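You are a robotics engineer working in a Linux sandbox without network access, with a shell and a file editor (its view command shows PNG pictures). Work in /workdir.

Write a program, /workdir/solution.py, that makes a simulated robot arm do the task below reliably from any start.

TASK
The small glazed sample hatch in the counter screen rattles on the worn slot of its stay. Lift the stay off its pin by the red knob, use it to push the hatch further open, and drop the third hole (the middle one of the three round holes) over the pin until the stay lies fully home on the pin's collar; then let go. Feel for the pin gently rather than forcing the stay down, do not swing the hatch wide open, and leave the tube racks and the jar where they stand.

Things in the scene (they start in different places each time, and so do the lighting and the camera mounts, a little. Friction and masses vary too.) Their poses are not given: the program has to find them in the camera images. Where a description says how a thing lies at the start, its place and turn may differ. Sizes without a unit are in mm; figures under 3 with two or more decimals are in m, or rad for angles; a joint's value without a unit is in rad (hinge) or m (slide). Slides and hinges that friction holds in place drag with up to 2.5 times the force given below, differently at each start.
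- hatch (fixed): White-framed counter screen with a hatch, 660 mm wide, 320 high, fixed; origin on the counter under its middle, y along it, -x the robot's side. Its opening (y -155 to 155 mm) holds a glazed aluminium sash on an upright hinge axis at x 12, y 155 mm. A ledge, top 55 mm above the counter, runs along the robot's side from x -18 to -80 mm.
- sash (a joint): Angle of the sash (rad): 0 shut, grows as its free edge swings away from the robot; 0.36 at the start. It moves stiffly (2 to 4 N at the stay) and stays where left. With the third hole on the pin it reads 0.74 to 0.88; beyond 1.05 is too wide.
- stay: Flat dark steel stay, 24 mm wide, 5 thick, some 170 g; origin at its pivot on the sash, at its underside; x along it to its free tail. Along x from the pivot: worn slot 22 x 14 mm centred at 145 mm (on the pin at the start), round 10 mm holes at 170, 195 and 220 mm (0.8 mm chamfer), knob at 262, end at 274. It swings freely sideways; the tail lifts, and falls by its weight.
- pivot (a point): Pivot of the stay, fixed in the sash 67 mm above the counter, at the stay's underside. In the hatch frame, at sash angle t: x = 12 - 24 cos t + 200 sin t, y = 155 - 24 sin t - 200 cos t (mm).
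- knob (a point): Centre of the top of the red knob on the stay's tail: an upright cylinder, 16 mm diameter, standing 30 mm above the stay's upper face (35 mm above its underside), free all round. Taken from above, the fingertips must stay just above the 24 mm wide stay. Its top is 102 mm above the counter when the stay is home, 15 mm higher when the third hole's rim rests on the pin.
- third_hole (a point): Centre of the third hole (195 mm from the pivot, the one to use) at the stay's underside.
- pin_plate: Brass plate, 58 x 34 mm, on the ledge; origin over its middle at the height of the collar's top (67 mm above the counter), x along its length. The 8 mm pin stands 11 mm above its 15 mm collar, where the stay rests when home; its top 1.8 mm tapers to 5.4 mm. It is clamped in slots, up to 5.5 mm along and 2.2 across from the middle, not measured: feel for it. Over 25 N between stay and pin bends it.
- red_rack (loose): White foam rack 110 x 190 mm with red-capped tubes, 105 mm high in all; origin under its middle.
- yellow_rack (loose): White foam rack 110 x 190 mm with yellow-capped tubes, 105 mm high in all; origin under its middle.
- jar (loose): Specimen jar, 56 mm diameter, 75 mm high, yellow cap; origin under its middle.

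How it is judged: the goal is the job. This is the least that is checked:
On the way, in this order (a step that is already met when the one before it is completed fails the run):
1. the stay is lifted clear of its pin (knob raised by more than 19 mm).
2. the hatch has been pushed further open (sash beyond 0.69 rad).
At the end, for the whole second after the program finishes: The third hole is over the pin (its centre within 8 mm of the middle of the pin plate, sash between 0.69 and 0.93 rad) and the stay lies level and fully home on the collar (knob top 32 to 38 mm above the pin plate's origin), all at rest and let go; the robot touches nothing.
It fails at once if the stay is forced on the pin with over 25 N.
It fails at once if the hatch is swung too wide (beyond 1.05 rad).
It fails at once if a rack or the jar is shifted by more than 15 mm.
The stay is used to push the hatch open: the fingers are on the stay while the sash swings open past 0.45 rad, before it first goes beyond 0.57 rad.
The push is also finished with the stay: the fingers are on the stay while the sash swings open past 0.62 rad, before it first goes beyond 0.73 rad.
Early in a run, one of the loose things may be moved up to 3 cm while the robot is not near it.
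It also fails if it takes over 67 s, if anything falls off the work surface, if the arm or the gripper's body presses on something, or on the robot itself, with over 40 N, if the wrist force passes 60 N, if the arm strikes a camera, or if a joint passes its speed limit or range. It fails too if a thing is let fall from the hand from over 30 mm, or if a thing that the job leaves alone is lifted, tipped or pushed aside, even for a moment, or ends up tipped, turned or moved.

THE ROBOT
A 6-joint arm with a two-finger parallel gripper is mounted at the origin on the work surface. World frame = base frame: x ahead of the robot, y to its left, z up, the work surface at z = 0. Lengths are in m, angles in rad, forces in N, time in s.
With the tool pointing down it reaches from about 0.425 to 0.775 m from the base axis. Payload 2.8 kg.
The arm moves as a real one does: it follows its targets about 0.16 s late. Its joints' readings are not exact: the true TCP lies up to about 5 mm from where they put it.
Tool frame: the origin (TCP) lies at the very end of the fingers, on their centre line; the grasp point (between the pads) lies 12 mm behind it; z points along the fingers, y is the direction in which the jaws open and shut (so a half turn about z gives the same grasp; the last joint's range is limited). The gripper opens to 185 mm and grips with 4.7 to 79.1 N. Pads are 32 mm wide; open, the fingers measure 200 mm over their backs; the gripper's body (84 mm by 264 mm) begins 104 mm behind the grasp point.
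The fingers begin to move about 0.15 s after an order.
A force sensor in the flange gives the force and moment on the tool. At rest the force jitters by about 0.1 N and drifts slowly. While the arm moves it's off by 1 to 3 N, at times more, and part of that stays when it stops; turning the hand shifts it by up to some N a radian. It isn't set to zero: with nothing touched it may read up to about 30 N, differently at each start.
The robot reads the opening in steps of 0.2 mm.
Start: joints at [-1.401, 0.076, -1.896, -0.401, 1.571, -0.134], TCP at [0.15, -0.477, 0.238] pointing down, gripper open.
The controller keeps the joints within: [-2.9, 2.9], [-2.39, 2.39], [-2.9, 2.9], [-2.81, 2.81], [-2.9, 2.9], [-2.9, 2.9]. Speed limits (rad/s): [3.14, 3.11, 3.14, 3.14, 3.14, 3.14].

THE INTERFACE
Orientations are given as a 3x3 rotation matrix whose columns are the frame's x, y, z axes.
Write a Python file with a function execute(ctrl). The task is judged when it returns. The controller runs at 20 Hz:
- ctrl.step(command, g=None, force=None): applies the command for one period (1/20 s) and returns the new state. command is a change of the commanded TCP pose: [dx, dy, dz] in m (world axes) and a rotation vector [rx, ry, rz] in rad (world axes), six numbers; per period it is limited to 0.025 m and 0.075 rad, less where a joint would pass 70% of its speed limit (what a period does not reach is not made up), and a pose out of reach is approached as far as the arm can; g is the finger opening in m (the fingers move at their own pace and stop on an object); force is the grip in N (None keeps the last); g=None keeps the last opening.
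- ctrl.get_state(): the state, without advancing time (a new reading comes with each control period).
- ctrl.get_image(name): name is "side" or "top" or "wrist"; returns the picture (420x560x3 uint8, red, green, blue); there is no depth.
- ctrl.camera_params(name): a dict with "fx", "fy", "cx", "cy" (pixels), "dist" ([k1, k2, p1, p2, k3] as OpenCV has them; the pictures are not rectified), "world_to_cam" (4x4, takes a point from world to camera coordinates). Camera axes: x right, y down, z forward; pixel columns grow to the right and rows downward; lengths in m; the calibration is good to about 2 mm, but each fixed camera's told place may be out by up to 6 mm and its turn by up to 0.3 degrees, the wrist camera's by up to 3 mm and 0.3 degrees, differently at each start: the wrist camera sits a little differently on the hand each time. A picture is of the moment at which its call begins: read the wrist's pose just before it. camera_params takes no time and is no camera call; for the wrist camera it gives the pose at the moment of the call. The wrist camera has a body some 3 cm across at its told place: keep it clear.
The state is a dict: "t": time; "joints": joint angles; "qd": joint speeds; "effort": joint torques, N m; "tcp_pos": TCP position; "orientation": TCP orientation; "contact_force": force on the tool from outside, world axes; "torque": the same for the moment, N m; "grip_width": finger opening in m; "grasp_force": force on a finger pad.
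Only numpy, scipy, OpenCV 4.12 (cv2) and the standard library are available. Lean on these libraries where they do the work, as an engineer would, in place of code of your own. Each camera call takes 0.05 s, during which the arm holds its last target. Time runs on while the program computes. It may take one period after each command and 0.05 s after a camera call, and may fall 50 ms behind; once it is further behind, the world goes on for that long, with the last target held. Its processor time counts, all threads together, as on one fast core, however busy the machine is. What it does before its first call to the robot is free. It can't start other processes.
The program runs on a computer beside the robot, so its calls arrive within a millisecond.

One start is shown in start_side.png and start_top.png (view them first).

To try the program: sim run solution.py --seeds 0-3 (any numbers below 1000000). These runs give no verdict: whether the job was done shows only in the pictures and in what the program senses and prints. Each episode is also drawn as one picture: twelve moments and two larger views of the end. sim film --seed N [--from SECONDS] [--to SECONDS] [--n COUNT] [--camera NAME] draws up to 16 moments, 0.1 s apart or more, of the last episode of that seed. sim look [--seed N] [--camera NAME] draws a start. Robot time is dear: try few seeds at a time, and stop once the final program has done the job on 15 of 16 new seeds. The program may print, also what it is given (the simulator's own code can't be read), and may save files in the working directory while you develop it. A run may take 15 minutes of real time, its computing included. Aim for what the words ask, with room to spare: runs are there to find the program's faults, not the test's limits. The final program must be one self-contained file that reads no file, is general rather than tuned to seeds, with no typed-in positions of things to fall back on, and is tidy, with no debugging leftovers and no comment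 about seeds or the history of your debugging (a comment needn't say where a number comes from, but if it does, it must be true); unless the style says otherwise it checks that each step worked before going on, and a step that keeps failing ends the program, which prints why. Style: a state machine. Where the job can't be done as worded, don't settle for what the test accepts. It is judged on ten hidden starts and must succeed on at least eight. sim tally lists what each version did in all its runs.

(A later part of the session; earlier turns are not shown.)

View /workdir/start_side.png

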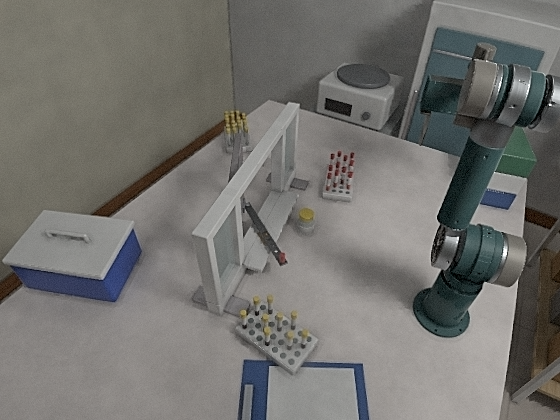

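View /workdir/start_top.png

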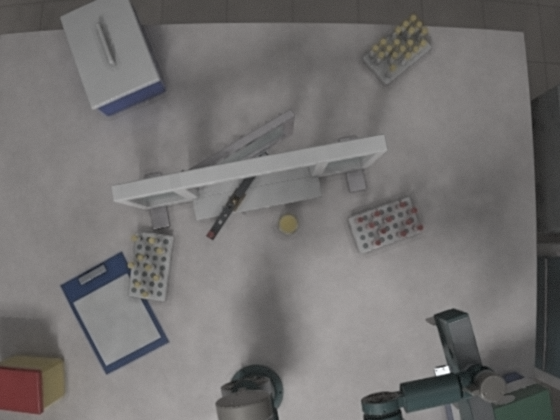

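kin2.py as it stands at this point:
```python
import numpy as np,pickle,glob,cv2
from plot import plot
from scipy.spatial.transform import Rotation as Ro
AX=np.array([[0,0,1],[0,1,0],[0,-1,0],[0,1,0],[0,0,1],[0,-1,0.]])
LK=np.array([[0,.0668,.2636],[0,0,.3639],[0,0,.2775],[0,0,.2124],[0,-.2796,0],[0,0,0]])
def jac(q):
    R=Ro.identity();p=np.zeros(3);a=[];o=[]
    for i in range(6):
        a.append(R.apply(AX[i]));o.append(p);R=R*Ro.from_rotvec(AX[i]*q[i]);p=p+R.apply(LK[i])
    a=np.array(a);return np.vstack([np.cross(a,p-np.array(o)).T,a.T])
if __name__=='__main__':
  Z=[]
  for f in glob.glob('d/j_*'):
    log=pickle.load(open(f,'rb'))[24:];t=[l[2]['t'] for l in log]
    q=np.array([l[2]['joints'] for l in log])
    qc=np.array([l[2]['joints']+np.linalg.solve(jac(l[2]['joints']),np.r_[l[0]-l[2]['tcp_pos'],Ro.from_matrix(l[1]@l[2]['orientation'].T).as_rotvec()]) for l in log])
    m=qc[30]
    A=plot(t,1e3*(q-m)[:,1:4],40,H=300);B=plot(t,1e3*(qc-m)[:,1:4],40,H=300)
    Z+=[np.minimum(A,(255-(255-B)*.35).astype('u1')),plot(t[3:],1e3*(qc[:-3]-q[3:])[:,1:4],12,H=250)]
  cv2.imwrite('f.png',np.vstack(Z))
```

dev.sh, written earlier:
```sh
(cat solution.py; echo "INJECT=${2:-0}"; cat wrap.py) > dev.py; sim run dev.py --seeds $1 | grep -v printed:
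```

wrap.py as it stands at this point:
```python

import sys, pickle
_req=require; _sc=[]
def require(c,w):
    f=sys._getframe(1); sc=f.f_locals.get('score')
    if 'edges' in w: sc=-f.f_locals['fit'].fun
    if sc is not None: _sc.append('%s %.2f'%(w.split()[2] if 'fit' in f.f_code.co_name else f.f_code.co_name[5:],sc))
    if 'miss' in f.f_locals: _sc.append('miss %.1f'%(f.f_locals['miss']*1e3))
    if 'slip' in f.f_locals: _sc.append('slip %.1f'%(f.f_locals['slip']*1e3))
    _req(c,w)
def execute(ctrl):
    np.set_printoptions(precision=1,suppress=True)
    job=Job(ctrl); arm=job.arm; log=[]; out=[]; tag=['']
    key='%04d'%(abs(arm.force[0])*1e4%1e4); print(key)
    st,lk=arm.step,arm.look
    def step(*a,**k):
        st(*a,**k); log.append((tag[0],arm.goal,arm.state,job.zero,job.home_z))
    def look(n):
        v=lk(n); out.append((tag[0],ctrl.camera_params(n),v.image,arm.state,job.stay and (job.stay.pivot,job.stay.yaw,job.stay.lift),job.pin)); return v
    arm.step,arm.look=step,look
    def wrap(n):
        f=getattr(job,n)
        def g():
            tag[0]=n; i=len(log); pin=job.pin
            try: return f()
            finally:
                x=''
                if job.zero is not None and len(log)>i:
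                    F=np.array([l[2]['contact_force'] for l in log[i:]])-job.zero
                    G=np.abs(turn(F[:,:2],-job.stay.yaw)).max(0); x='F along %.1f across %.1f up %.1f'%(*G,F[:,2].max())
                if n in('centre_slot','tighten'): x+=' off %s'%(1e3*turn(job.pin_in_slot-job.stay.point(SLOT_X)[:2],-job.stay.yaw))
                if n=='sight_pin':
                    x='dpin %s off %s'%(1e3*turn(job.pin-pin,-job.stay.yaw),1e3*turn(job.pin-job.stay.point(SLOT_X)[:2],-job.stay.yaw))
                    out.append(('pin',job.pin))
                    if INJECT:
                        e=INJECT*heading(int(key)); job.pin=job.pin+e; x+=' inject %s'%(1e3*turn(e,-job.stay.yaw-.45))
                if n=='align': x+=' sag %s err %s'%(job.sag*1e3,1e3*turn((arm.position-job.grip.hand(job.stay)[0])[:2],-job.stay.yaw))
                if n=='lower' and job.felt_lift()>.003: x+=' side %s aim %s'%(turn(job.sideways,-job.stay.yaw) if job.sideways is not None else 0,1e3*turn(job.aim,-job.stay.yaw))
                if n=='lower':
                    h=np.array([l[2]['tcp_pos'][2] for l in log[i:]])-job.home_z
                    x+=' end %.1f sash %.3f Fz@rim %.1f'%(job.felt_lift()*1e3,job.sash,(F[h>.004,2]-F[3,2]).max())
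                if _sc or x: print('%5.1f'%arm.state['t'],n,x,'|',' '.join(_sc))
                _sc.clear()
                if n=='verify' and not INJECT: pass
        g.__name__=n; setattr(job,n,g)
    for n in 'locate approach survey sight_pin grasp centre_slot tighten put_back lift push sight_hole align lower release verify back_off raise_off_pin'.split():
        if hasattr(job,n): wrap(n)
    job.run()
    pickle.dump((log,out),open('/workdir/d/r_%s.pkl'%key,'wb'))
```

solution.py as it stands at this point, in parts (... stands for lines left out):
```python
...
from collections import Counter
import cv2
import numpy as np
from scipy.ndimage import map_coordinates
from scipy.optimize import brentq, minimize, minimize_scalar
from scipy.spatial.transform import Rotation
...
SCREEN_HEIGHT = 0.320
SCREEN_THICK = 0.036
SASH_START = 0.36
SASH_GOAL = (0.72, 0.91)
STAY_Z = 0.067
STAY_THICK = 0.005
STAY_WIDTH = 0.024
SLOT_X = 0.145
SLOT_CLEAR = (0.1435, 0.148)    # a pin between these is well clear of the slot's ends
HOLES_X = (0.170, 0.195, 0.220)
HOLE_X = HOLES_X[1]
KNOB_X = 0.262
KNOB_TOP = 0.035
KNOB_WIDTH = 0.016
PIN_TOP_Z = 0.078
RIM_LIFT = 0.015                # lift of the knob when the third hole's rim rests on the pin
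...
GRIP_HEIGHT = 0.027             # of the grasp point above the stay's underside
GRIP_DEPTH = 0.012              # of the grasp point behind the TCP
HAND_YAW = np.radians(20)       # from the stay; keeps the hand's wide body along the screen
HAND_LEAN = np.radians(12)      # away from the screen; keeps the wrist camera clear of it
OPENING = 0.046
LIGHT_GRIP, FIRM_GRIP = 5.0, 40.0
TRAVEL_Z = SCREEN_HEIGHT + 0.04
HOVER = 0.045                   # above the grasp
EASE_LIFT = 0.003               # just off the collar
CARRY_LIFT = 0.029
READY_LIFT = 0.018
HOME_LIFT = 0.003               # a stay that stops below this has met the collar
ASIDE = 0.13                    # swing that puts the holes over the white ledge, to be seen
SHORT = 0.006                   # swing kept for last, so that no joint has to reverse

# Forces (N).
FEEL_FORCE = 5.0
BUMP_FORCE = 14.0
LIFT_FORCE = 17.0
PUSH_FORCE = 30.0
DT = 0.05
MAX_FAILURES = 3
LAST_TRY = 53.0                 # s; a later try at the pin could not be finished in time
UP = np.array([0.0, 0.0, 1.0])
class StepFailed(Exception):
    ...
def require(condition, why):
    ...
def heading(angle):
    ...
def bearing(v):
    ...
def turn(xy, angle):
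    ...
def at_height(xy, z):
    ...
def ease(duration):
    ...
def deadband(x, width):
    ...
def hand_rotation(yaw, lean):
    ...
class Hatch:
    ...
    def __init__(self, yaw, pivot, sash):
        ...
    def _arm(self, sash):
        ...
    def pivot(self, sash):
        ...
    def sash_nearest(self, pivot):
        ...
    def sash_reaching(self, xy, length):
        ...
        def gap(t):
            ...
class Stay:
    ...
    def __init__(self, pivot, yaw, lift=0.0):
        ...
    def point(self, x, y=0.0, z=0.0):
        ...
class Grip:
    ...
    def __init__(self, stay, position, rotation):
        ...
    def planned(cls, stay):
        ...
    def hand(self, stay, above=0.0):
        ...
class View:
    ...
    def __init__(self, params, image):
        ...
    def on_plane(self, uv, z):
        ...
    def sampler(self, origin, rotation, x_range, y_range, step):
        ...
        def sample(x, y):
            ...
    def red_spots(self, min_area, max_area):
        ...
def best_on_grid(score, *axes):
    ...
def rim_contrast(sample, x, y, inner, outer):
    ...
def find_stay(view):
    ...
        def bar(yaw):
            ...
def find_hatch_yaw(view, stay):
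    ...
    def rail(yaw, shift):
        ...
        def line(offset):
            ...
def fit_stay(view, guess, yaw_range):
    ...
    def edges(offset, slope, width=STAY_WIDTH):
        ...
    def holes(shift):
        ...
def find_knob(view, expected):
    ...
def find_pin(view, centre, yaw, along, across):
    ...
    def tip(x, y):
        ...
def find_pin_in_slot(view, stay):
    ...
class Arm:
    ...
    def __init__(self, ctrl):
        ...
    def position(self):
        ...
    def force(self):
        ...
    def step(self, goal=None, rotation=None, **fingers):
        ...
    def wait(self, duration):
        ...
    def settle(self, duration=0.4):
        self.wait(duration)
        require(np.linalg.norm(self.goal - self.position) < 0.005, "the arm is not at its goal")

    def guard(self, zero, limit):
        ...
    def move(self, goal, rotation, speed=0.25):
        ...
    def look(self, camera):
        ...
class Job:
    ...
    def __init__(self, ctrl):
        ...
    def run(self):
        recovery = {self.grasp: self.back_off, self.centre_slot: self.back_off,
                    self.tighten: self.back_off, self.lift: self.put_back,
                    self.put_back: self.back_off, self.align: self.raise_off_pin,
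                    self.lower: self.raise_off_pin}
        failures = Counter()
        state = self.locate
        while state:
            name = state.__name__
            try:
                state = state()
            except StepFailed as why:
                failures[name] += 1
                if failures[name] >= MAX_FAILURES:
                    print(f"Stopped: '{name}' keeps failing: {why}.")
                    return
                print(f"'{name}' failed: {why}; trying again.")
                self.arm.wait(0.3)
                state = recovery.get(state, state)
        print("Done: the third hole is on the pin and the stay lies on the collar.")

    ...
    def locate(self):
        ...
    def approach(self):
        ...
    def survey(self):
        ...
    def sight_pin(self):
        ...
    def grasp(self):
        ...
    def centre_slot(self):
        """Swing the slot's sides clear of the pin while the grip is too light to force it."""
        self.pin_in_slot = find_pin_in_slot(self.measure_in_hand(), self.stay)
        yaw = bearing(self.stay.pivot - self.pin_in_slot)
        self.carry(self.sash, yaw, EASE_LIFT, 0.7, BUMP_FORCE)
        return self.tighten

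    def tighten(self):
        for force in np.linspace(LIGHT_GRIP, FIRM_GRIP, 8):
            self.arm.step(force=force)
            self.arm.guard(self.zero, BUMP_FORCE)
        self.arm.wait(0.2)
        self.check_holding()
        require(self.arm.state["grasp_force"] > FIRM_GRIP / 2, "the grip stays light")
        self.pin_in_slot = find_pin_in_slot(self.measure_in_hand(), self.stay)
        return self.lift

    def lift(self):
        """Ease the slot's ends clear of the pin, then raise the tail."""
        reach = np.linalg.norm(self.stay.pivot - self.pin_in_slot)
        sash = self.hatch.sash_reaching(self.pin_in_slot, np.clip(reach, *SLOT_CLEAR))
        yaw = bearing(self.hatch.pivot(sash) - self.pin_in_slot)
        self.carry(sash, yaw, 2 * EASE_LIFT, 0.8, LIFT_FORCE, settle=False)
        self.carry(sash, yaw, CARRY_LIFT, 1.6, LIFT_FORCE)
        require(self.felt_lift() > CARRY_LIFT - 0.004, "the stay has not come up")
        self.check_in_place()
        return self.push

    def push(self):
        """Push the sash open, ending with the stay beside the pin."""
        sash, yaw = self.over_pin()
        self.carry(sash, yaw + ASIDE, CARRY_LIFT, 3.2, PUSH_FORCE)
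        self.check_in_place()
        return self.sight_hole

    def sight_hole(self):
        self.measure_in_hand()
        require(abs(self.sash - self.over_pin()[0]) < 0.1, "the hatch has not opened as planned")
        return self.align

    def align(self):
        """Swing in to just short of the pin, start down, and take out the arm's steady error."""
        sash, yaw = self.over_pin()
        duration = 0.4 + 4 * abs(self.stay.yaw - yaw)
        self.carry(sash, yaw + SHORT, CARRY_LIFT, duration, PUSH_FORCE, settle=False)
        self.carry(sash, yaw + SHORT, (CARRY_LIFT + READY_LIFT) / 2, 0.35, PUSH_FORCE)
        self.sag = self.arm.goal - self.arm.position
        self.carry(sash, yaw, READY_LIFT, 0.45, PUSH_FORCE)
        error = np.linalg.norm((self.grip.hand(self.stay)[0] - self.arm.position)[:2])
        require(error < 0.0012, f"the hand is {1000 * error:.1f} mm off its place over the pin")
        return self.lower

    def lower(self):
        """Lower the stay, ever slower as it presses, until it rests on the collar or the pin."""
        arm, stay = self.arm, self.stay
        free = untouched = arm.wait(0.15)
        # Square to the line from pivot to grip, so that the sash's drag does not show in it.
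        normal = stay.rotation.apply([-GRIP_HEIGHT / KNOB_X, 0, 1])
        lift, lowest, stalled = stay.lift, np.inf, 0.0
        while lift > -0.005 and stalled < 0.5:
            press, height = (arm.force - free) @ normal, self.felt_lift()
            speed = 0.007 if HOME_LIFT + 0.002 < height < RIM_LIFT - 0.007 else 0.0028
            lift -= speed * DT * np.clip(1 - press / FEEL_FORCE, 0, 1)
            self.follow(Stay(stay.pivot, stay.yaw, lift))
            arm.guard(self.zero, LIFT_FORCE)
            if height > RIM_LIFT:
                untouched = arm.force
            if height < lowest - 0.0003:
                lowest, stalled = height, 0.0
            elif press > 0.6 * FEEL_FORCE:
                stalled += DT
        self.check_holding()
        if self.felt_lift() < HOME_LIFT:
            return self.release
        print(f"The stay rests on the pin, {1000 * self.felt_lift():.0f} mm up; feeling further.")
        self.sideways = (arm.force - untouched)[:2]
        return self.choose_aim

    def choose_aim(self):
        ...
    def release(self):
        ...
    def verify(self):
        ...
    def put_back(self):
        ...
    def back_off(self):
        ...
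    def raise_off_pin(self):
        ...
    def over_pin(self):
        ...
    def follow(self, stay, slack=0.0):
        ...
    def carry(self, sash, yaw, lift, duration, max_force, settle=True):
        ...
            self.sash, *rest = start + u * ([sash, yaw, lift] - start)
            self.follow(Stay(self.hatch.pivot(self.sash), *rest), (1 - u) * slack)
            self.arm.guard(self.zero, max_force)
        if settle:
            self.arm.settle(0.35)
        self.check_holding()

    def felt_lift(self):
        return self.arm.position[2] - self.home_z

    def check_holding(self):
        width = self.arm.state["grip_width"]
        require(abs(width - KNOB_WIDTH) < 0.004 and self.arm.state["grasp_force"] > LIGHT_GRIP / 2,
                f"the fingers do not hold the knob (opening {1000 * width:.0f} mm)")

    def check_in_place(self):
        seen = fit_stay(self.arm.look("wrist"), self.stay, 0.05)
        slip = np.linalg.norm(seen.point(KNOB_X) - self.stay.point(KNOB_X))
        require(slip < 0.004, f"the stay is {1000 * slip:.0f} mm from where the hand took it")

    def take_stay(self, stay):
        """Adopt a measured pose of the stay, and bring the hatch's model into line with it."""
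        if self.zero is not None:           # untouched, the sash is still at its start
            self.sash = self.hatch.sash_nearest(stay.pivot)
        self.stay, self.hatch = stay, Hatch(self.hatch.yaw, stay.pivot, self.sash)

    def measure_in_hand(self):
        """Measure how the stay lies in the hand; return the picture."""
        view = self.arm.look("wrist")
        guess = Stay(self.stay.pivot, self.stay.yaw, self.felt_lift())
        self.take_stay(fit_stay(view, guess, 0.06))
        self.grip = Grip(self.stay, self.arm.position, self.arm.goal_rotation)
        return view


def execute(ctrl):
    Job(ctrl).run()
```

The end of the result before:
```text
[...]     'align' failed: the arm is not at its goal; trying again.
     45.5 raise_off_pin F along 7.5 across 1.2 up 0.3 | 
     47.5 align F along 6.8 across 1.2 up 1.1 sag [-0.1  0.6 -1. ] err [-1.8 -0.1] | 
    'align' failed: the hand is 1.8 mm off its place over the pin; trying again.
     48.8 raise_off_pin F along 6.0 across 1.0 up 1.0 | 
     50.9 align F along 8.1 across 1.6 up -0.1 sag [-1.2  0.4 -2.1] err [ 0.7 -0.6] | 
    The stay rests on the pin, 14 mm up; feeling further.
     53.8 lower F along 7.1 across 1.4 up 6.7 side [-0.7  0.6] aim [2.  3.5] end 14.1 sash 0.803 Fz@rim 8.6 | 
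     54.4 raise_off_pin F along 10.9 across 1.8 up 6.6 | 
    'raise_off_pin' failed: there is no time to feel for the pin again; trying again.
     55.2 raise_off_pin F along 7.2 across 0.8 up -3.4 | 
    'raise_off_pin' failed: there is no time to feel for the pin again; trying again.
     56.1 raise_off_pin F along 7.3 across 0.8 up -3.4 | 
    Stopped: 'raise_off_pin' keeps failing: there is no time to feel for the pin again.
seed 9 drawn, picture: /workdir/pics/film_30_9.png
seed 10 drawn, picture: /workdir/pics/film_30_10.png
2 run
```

```bash
cd /workdir; cat > t10.py <<'E'
from solution import *
from kin2 import jac,plot,Ro
import pickle,sys
Z=[]
for k in sys.argv[1:]:
    k,a,b=k.split(':')
    log,out=pickle.load(open('d/r_%s.pkl'%k,'rb'))
    L=[l for l in log if float(a)<=l[2]['t']<=float(b)];t=[l[2]['t'] for l in L]
    M=[(b[2]['t'],b[0]) for a,b in zip(L,L[1:]) if a[0]!=b[0]]
    q=np.array([l[2]['joints'] for l in L])
    qc=np.array([l[2]['joints']+np.linalg.solve(jac(l[2]['joints']),np.r_[l[1]-l[2]['tcp_pos'],Ro.from_matrix(hand_rotation(bearing(l[2]['orientation'][:,0]),HAND_LEAN).as_matrix()@l[2]['orientation'].T).as_rotvec()]) for l in L])
    m=qc.mean(0)
    A=plot(t,1e3*(q-m)[:,1:4],40,M,H=300);B=plot(t,1e3*(qc-m)[:,1:4],40,H=300)
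    Z+=[np.minimum(A,(255-(255-B)*.35).astype('u1')),plot(t[3:],1e3*(qc[:-3]-q[3:])[:,1:4],16,H=250)]
cv2.imwrite('f.png',np.vstack(Z))
E
python3 t10.py 3453:19:39 6759:19:39
```

View /workdir/f.png

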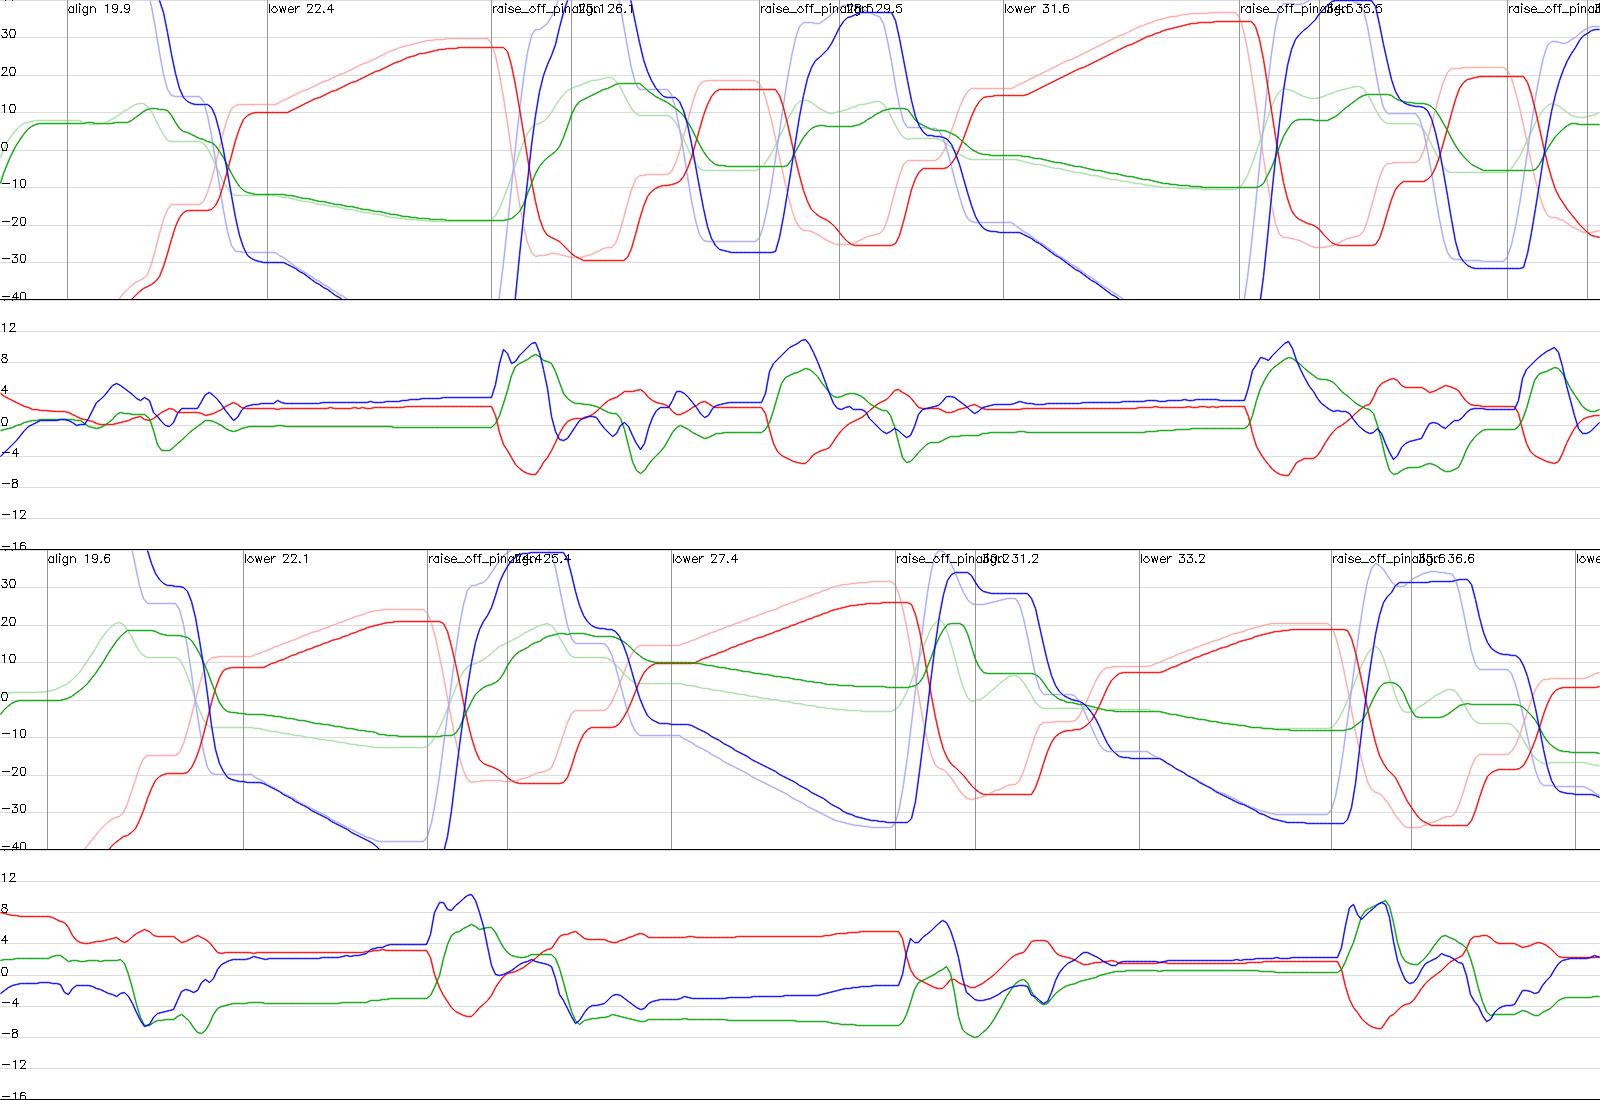

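```bash
cd /workdir; python3 - <<'E'
s=open('solution.py').read()
def rep(a,b,n=1):
    global s
    assert s.count(a)==n,(a,s.count(a))
    s=s.replace(a,b)
def between(a,b,new):
    global s
    i=s.index(a);j=s.index(b,i);s=s[:i]+new+s[j:]
rep("CARRY_LIFT = 0.029","CARRY_LIFT = 0.031");rep("READY_LIFT = 0.018","READY_LIFT = 0.020")
rep("self.position) < 0.005","self.position) < 0.008")
rep("error < 0.0012","error < 0.0025")
rep("""            if height > RIM_LIFT:
                untouched = arm.force
""","""            if height > RIM_LIFT:       # still free: steer, too slowly to reverse a joint
                untouched = arm.force
                self.sag[:2] += np.clip(0.1 * self.plan_error(), -4e-5, 4e-5)
""")
rep("np.linalg.norm((self.grip.hand(self.stay)[0] - self.arm.position)[:2])","np.linalg.norm(self.plan_error())")
rep("    def felt_lift(self):","""    def plan_error(self):
        \"\"\"From where the hand is to where the stay's pose puts it, in plan.\"\"\"
        return (self.grip.hand(self.stay)[0] - self.arm.position)[:2]

    def felt_lift(self):""")
between("    def check_in_place","    def take_stay","")
between("    def measure_in_hand","def execute",'''    def measure_in_hand(self, max_slip=0.004):
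        """Measure how the stay lies in the hand; return the picture."""
        view = self.arm.look("wrist")
        stay = fit_stay(view, Stay(self.stay.pivot, self.stay.yaw, self.felt_lift()), 0.06)
        slip = np.linalg.norm(self.grip.hand(stay)[0] - self.arm.position)
        require(slip < max_slip, f"the stay has slipped {1000 * slip:.0f} mm in the hand")
        self.take_stay(stay)
        self.grip = Grip(stay, self.arm.position, self.arm.goal_rotation)
        return view


''')
rep("""to force it.\"\"\"
        self.pin_in_slot = find_pin_in_slot(self.measure_in_hand(), self.stay)""","""to force it.\"\"\"
        self.pin_in_slot = find_pin_in_slot(self.measure_in_hand(max_slip=0.009), self.stay)""")
rep("""        self.check_in_place()
        return self.push""","""        self.measure_in_hand()
        return self.push""")
between("        self.check_in_place()\n        return self.sight_hole","        require(abs(self.sash","        self.measure_in_hand()\n")
rep("CARRY_LIFT - 0.004","CARRY_LIFT - 0.006")
rep("if failures[name] >= MAX_FAILURES:","if failures[name] >= MAX_FAILURES or self.arm.state[\"t\"] > LAST_TRY:")
rep("""print(f"Stopped: '{name}' keeps failing: {why}.")""","""print(f"Stopped in '{name}': {why}.")""")
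open('solution.py','w').write(s)
w=open('wrap.py').read()
w=w.replace("                if n=='lower':\n","                if n=='lower':\n                    r=[l for l in log[i:] if l[2]['tcp_pos'][2]-job.home_z>.015][-1]; x+=' rimerr %s'%(1e3*turn((r[2]['tcp_pos']-r[1]+job.sag)[:2],-job.stay.yaw))\n")
open('wrap.py','w').write(w)
E
sh dev.sh 8,10 0.0025; sh dev.sh 11-14
```

```text
seed 8: ran (46.35 s)
  peaks (forces smoothed over 0.04 s; joint_speed as a share of its limit): {'wrist_N': 13.83, 'joint_speed': 0.36}
    3453
      0.0 locate  | stay 0.60 hatch_yaw 0.63
      5.1 survey  | edges 0.63 holes 0.48 pin 0.97
      6.7 sight_pin dpin [-0.7 -0.7] off [0.8 0.4] inject [-2.1 -1.4] | pin 0.88
     11.6 grasp F along 1.5 across 1.7 up 1.0 | 
     12.7 centre_slot F along 6.1 across 1.0 up 2.2 off [1.3 0. ] | edges 0.64 holes 0.56 slip 0.9 pin 0.96
     13.3 tighten F along 5.3 across 0.4 up -0.9 off [1.5 0.3] | edges 0.64 holes 0.64 slip 0.2 pin 0.95
     16.1 lift F along 6.4 across 1.2 up -1.4 | edges 0.91 holes 0.94 slip 1.0
     19.7 push F along 5.6 across 4.9 up -1.2 | edges 0.91 holes 0.98 slip 0.3
     22.2 align F along 6.7 across 1.3 up -0.1 sag [-1.2  0.6 -1.7] err [-0.  -0.8] | 
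    The stay rests on the pin, 15 mm up; feeling further.
     25.4 lower F along 7.2 across 0.6 up 5.9 side [ 0.4 -0.7] aim [0. 0.] rimerr [0. 0.] end 14.6 sash 0.802 Fz@rim 6.2 | 
     26.4 raise_off_pin F along 11.2 across 1.3 up 6.5 | 
     28.5 align F along 6.3 across 2.5 up -0.6 sag [-3.2  0.5 -4.1] err [-1.8 -0.8] | 
    The stay rests on the pin, 13 mm up; feeling further.
     31.2 lower F along 6.6 across 4.5 up 4.7 side [-1.5  4.4] aim [ 4.  -0.1] rimerr [-2.1 -0.3] end 12.8 sash 0.839 Fz@rim 5.4 | 
     32.2 raise_off_pin F along 15.8 across 6.2 up 4.9 | 
     34.2 align F along 5.7 across 2.1 up -0.7 sag [-2.9  0.4 -3.8] err [-0.9 -0.7] | 
     42.4 lower F along 6.7 across 1.8 up 6.6 rimerr [-2.  -0.3] end -0.2 sash 0.834 Fz@rim 2.7 | 
     45.0 release F along 4.6 across 1.7 up 5.3 | 
     45.0 verify  | pin 1.00 miss 0.4
    Done: the third hole is on the pin and the stay lies on the collar.
seed 10: ran (56.45 s)
  peaks (forces smoothed over 0.04 s; joint_speed as a share of its limit): {'wrist_N': 13.66, 'joint_speed': 0.31}
    6759
      0.0 locate  | stay 0.54 hatch_yaw 0.67
      5.0 survey  | edges 0.52 holes 0.30 pin 0.93
      6.5 sight_pin dpin [-1.1 -1.1] off [-3.  -3.2] inject [ 0.8 -2.4] | pin 0.91
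     11.3 grasp F along 1.6 across 1.4 up 0.7 | 
     12.4 centre_slot F along 4.4 across 1.7 up 3.5 off [-0.9  0. ] | edges 0.61 holes 0.40 slip 1.3 pin 0.96
     13.1 tighten F along 2.5 across 0.4 up -1.6 off [-1.5  0.1] | edges 0.60 holes 0.30 slip 0.9 pin 0.98
     15.8 lift F along 6.7 across 1.8 up -1.7 | edges 0.86 holes 0.89 slip 0.4
     19.4 push F along 7.1 across 5.9 up -1.5 | edges 0.95 holes 0.94 slip 0.5
     21.9 align F along 8.4 across 1.7 up -1.7 sag [-2.1  2.1 -3.7] err [ 0.5 -0.5] | 
    The stay rests on the pin, 12 mm up; feeling further.
     26.8 lower F along 7.5 across 2.7 up 2.4 side [-1.9  2. ] aim [0. 0.] rimerr [ 0.1 -0. ] end 12.3 sash 0.784 Fz@rim 4.6 | 
     27.8 raise_off_pin F along 14.9 across 4.8 up 2.3 | 
     29.9 align F along 7.7 across 1.6 up 0.6 sag [-0.   0.7 -1. ] err [-1.9  0. ] | 
    The stay rests on the pin, 13 mm up; feeling further.
     34.4 lower F along 10.1 across 1.7 up 6.6 side [-4.  -1.6] aim [-1.3  1.3] rimerr [0.7 0.4] end 12.5 sash 0.772 Fz@rim 6.4 | 
     35.4 raise_off_pin F along 9.9 across 2.0 up 6.8 | 
     37.4 align F along 8.5 across 2.7 up -0.8 sag [-1.3  0.  -2. ] err [ 1.2 -1.1] | 
    The stay rests on the pin, 15 mm up; feeling further.
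     40.8 lower F along 7.1 across 1.8 up 3.4 side [ 0.1 -0.6] aim [-2.9  0.6] rimerr [ 0.3 -0.2] end 14.9 sash 0.758 Fz@rim 5.5 | 
     41.8 raise_off_pin F along 10.9 across 2.2 up 3.3 | 
     43.9 align F along 6.7 across 1.8 up 0.1 sag [-2.5  1.1 -3.7] err [0.4 0.2] | 
    The stay rests on the pin, 14 mm up; feeling further.
     47.0 lower F along 7.7 across 1.4 up 4.1 side [ 0.3 -0.4] aim [ 4.  -0.2] rimerr [-0.1 -0.1] end 14.3 sash 0.819 Fz@rim 4.6 | 
     48.0 raise_off_pin F along 11.0 across 1.4 up 3.9 | 
     50.0 align F along 8.4 across 1.3 up 0.6 sag [ 0.1  0.4 -0.5] err [-1.8  0.1] | 
    The stay rests on the pin, 13 mm up; feeling further.
     54.5 lower F along 7.1 across 1.7 up 3.6 side [ 1.5 -3.1] aim [-2.2  3.3] rimerr [2.  0.6] end 13.2 sash 0.764 Fz@rim 3.3 | 
     55.1 raise_off_pin F along 12.1 across 1.8 up 3.6 | 
    Stopped in 'raise_off_pin': there is no time to feel for the pin again.
seed 8 drawn, picture: /workdir/pics/film_32_8.png
seed 10 drawn, picture: /workdir/pics/film_32_10.png
2 run
seed 11: ran (36.6 s)
  peaks (forces smoothed over 0.04 s; joint_speed as a share of its limit): {'wrist_N': 8.43, 'joint_speed': 0.32}
    6155
      0.0 locate  | stay 0.58 hatch_yaw 0.74
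      5.5 survey  | edges 0.53 holes 0.35 pin 0.97
      7.2 sight_pin dpin [ 1.7 -1.3] off [7.  0.8] | pin 0.94
     12.2 grasp F along 1.8 across 0.9 up 0.5 | 
     13.2 centre_slot F along 5.6 across 0.6 up 0.7 off [ 5.1 -0. ] | edges 0.52 holes 0.39 slip 3.6 pin 0.96
     13.8 tighten F along 2.4 across 0.7 up -2.1 off [5.1 0.7] | edges 0.53 holes 0.67 slip 0.3 pin 0.98
     16.6 lift F along 5.3 across 1.0 up -1.2 | edges 0.88 holes 0.92 slip 1.0
     20.2 push F along 5.5 across 4.6 up -1.6 | edges 0.92 holes 0.97 slip 0.3
     22.8 align F along 8.2 across 2.0 up -1.4 sag [-1.3  0.7 -1.8] err [ 0.9 -0.7] | 
     32.6 lower F along 9.0 across 2.1 up 5.0 rimerr [-0.  0.] end -0.4 sash 0.858 Fz@rim 2.2 | 
     35.2 release F along 8.0 across 0.9 up 5.5 | 
     35.2 verify  | pin 0.99 miss 0.0
    Done: the third hole is on the pin and the stay lies on the collar.
seed 12: ran (36.5 s, 0.05 s of it while the program computed)
  peaks (forces smoothed over 0.04 s; joint_speed as a share of its limit): {'wrist_N': 9.66, 'joint_speed': 0.35}
    8415
      0.0 locate  | stay 0.58 hatch_yaw 0.80
      5.3 survey  | edges 0.51 holes 0.37 pin 0.97
      6.8 sight_pin dpin [-1.1 -0.3] off [-3.2 -0.8] | pin 0.93
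     11.6 grasp F along 1.1 across 1.0 up 0.2 | 
     12.7 centre_slot F along 7.0 across 0.9 up 2.3 off [-1.1 -0. ] | edges 0.53 holes 0.50 slip 2.0 pin 0.97
     13.3 tighten F along 6.0 across 0.6 up -3.1 off [-1.3  1.3] | edges 0.53 holes 0.47 slip 0.3 pin 0.97
     16.1 lift F along 7.0 across 1.2 up -2.9 | edges 0.58 holes 0.85 slip 1.5
     19.7 push F along 7.3 across 4.2 up -1.9 | edges 0.94 holes 0.93 slip 0.5
     22.1 align F along 7.4 across 1.3 up -1.0 sag [-1.2  0.9 -2.1] err [ 1.1 -0.3] | 
     32.5 lower F along 9.1 across 0.9 up 5.3 rimerr [ 0.1 -0. ] end -0.2 sash 0.789 Fz@rim 2.0 | 
     35.1 release F along 8.3 across 1.0 up 5.5 | 
     35.1 verify  | pin 0.99 miss 1.4
    Done: the third hole is on the pin and the stay lies on the collar.
seed 13: ran (35.9 s)
  peaks (forces smoothed over 0.04 s; joint_speed as a share of its limit): {'wrist_N': 9.63, 'joint_speed': 0.34}
    6438
      0.0 locate  | stay 0.38 hatch_yaw 0.76
      4.8 survey  | edges 0.48 holes 0.38 pin 0.96
      6.5 sight_pin dpin [-0.3  0.1] off [3.6 0.6] | pin 0.88
     11.5 grasp F along 2.9 across 1.3 up 1.2 | 
     12.6 centre_slot F along 8.2 across 0.6 up 2.7 off [ 4.3 -0. ] | edges 0.59 holes 0.49 slip 3.8 pin 0.98
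     13.2 tighten F along 6.1 across 0.3 up -1.6 off [4.7 0.9] | edges 0.50 holes 0.43 slip 0.4 pin 0.97
     16.0 lift F along 7.3 across 2.0 up -1.0 | edges 0.79 holes 0.79 slip 0.9
     19.6 push F along 6.6 across 4.4 up -1.0 | edges 0.83 holes 0.87 slip 0.8
     22.1 align F along 7.9 across 2.1 up 0.4 sag [-1.4  2.6 -3.4] err [1. 1.] | 
     31.9 lower F along 9.5 across 5.9 up 7.9 rimerr [0.3 1.4] end -0.0 sash 0.841 Fz@rim 3.2 | 
     34.5 release F along 7.5 across 4.4 up 8.0 | 
     34.5 verify  | pin 0.98 miss 0.5
    Done: the third hole is on the pin and the stay lies on the collar.
seed 14: ran (52.1 s)
  peaks (forces smoothed over 0.04 s; joint_speed as a share of its limit): {'wrist_N': 8.5, 'joint_speed': 0.34}
    7881
      0.0 locate  | stay 0.43 hatch_yaw 0.68
      5.3 survey  | edges 0.48 holes 0.15 pin 0.93
      7.0 sight_pin dpin [-0.7 -0.7] off [-0.2 -1.8] | pin 0.77
     11.8 grasp F along 1.3 across 1.3 up 0.5 | 
     12.9 centre_slot F along 5.8 across 1.7 up 3.5 off [-1.3  0. ] | edges 0.44 holes 0.26 slip 2.3 pin 0.92
     13.6 tighten F along 5.4 across 1.1 up -2.3 off [1.3 0.5] | edges 0.45 holes 0.13 slip 2.7 pin 0.92
     16.4 lift F along 6.9 across 1.1 up -2.3 | edges 0.28 holes 0.38 slip 4.9
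    'lift' failed: the stay has slipped 5 mm in the hand; trying again.
     18.8 put_back F along 6.9 across 0.8 up -0.1 | 
     20.9 back_off F along 5.9 across 1.0 up 0.2 | 
     20.9 survey  | edges 0.41 holes 0.17 pin 0.90
     22.6 sight_pin dpin [-0.9 -0.7] off [-1.6 -0.6] | pin 0.72
     27.5 grasp F along 1.2 across 1.0 up 0.7 | 
     28.6 centre_slot F along 6.4 across 1.0 up 5.4 off [-1.7 -0. ] | edges 0.37 holes 0.27 slip 1.7 pin 0.90
     29.2 tighten F along 2.0 across 0.9 up -1.6 off [-2.9 -1.3] | edges 0.42 holes 0.15 slip 1.3 pin 0.94
     32.0 lift F along 6.0 across 1.4 up -1.3 | edges 0.25 holes 0.28 slip 3.5
     35.6 push F along 6.2 across 4.2 up -1.7 | edges 0.46 holes 0.83 slip 1.9
     38.2 align F along 7.6 across 1.3 up -0.2 sag [-2.  0. -2.] err [-0.1 -1.1] | 
     48.1 lower F along 6.5 across 1.5 up 5.5 rimerr [-0. -0.] end -0.2 sash 0.770 Fz@rim 2.1 | 
     50.8 release F along 7.8 across 2.3 up 5.7 | 
     50.8 verify  | pin 0.98 miss 0.8
    Done: the third hole is on the pin and the stay lies on the collar.
seed 11 drawn, picture: /workdir/pics/film_36_11.png
seed 12 drawn, picture: /workdir/pics/film_36_12.png
seed 13 drawn, picture: /workdir/pics/film_36_13.png
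seed 14 drawn, picture: /workdir/pics/film_36_14.png
4 run
```

```bash
cd /workdir; cat > t11.py <<'E'
from solution import *
import pickle,sys
Z=[];W=[]
for k in sys.argv[1:]:
    k,names=k.split(':')
    log,out=pickle.load(open('d/r_%s.pkl'%k,'rb'))
    for n in names.split(','):
        o=[o for o in out if o[0]==n][0];v=View(o[1],o[2]);st=Stay(*o[4]);W.append(o[2])
        X,Y=np.meshgrid(np.arange(.07,.285,.00025),np.arange(-.022,.022,.00025))
        P=st.point(0)+st.rotation.apply(np.c_[X.ravel(),Y.ravel(),X.ravel()*0+.0025])
        uv=cv2.projectPoints(P,cv2.Rodrigues(v.R)[0],v.t,v.K,v.dist)[0].reshape(*X.shape,2).astype('f4')
        Z.append(cv2.remap(v.image,uv,None,cv2.INTER_CUBIC))
Z=np.vstack(Z);W=np.vstack(W[1:3]);h=max(len(Z),len(W));pad=lambda a:np.pad(a,((0,h-len(a)),(0,0),(0,0)))
cv2.imwrite('m.png',np.hstack([pad(Z),pad(W)])[...,::-1])
E
python3 t11.py 7881:survey,tighten,lift,push 8415:lift
```

View /workdir/m.png

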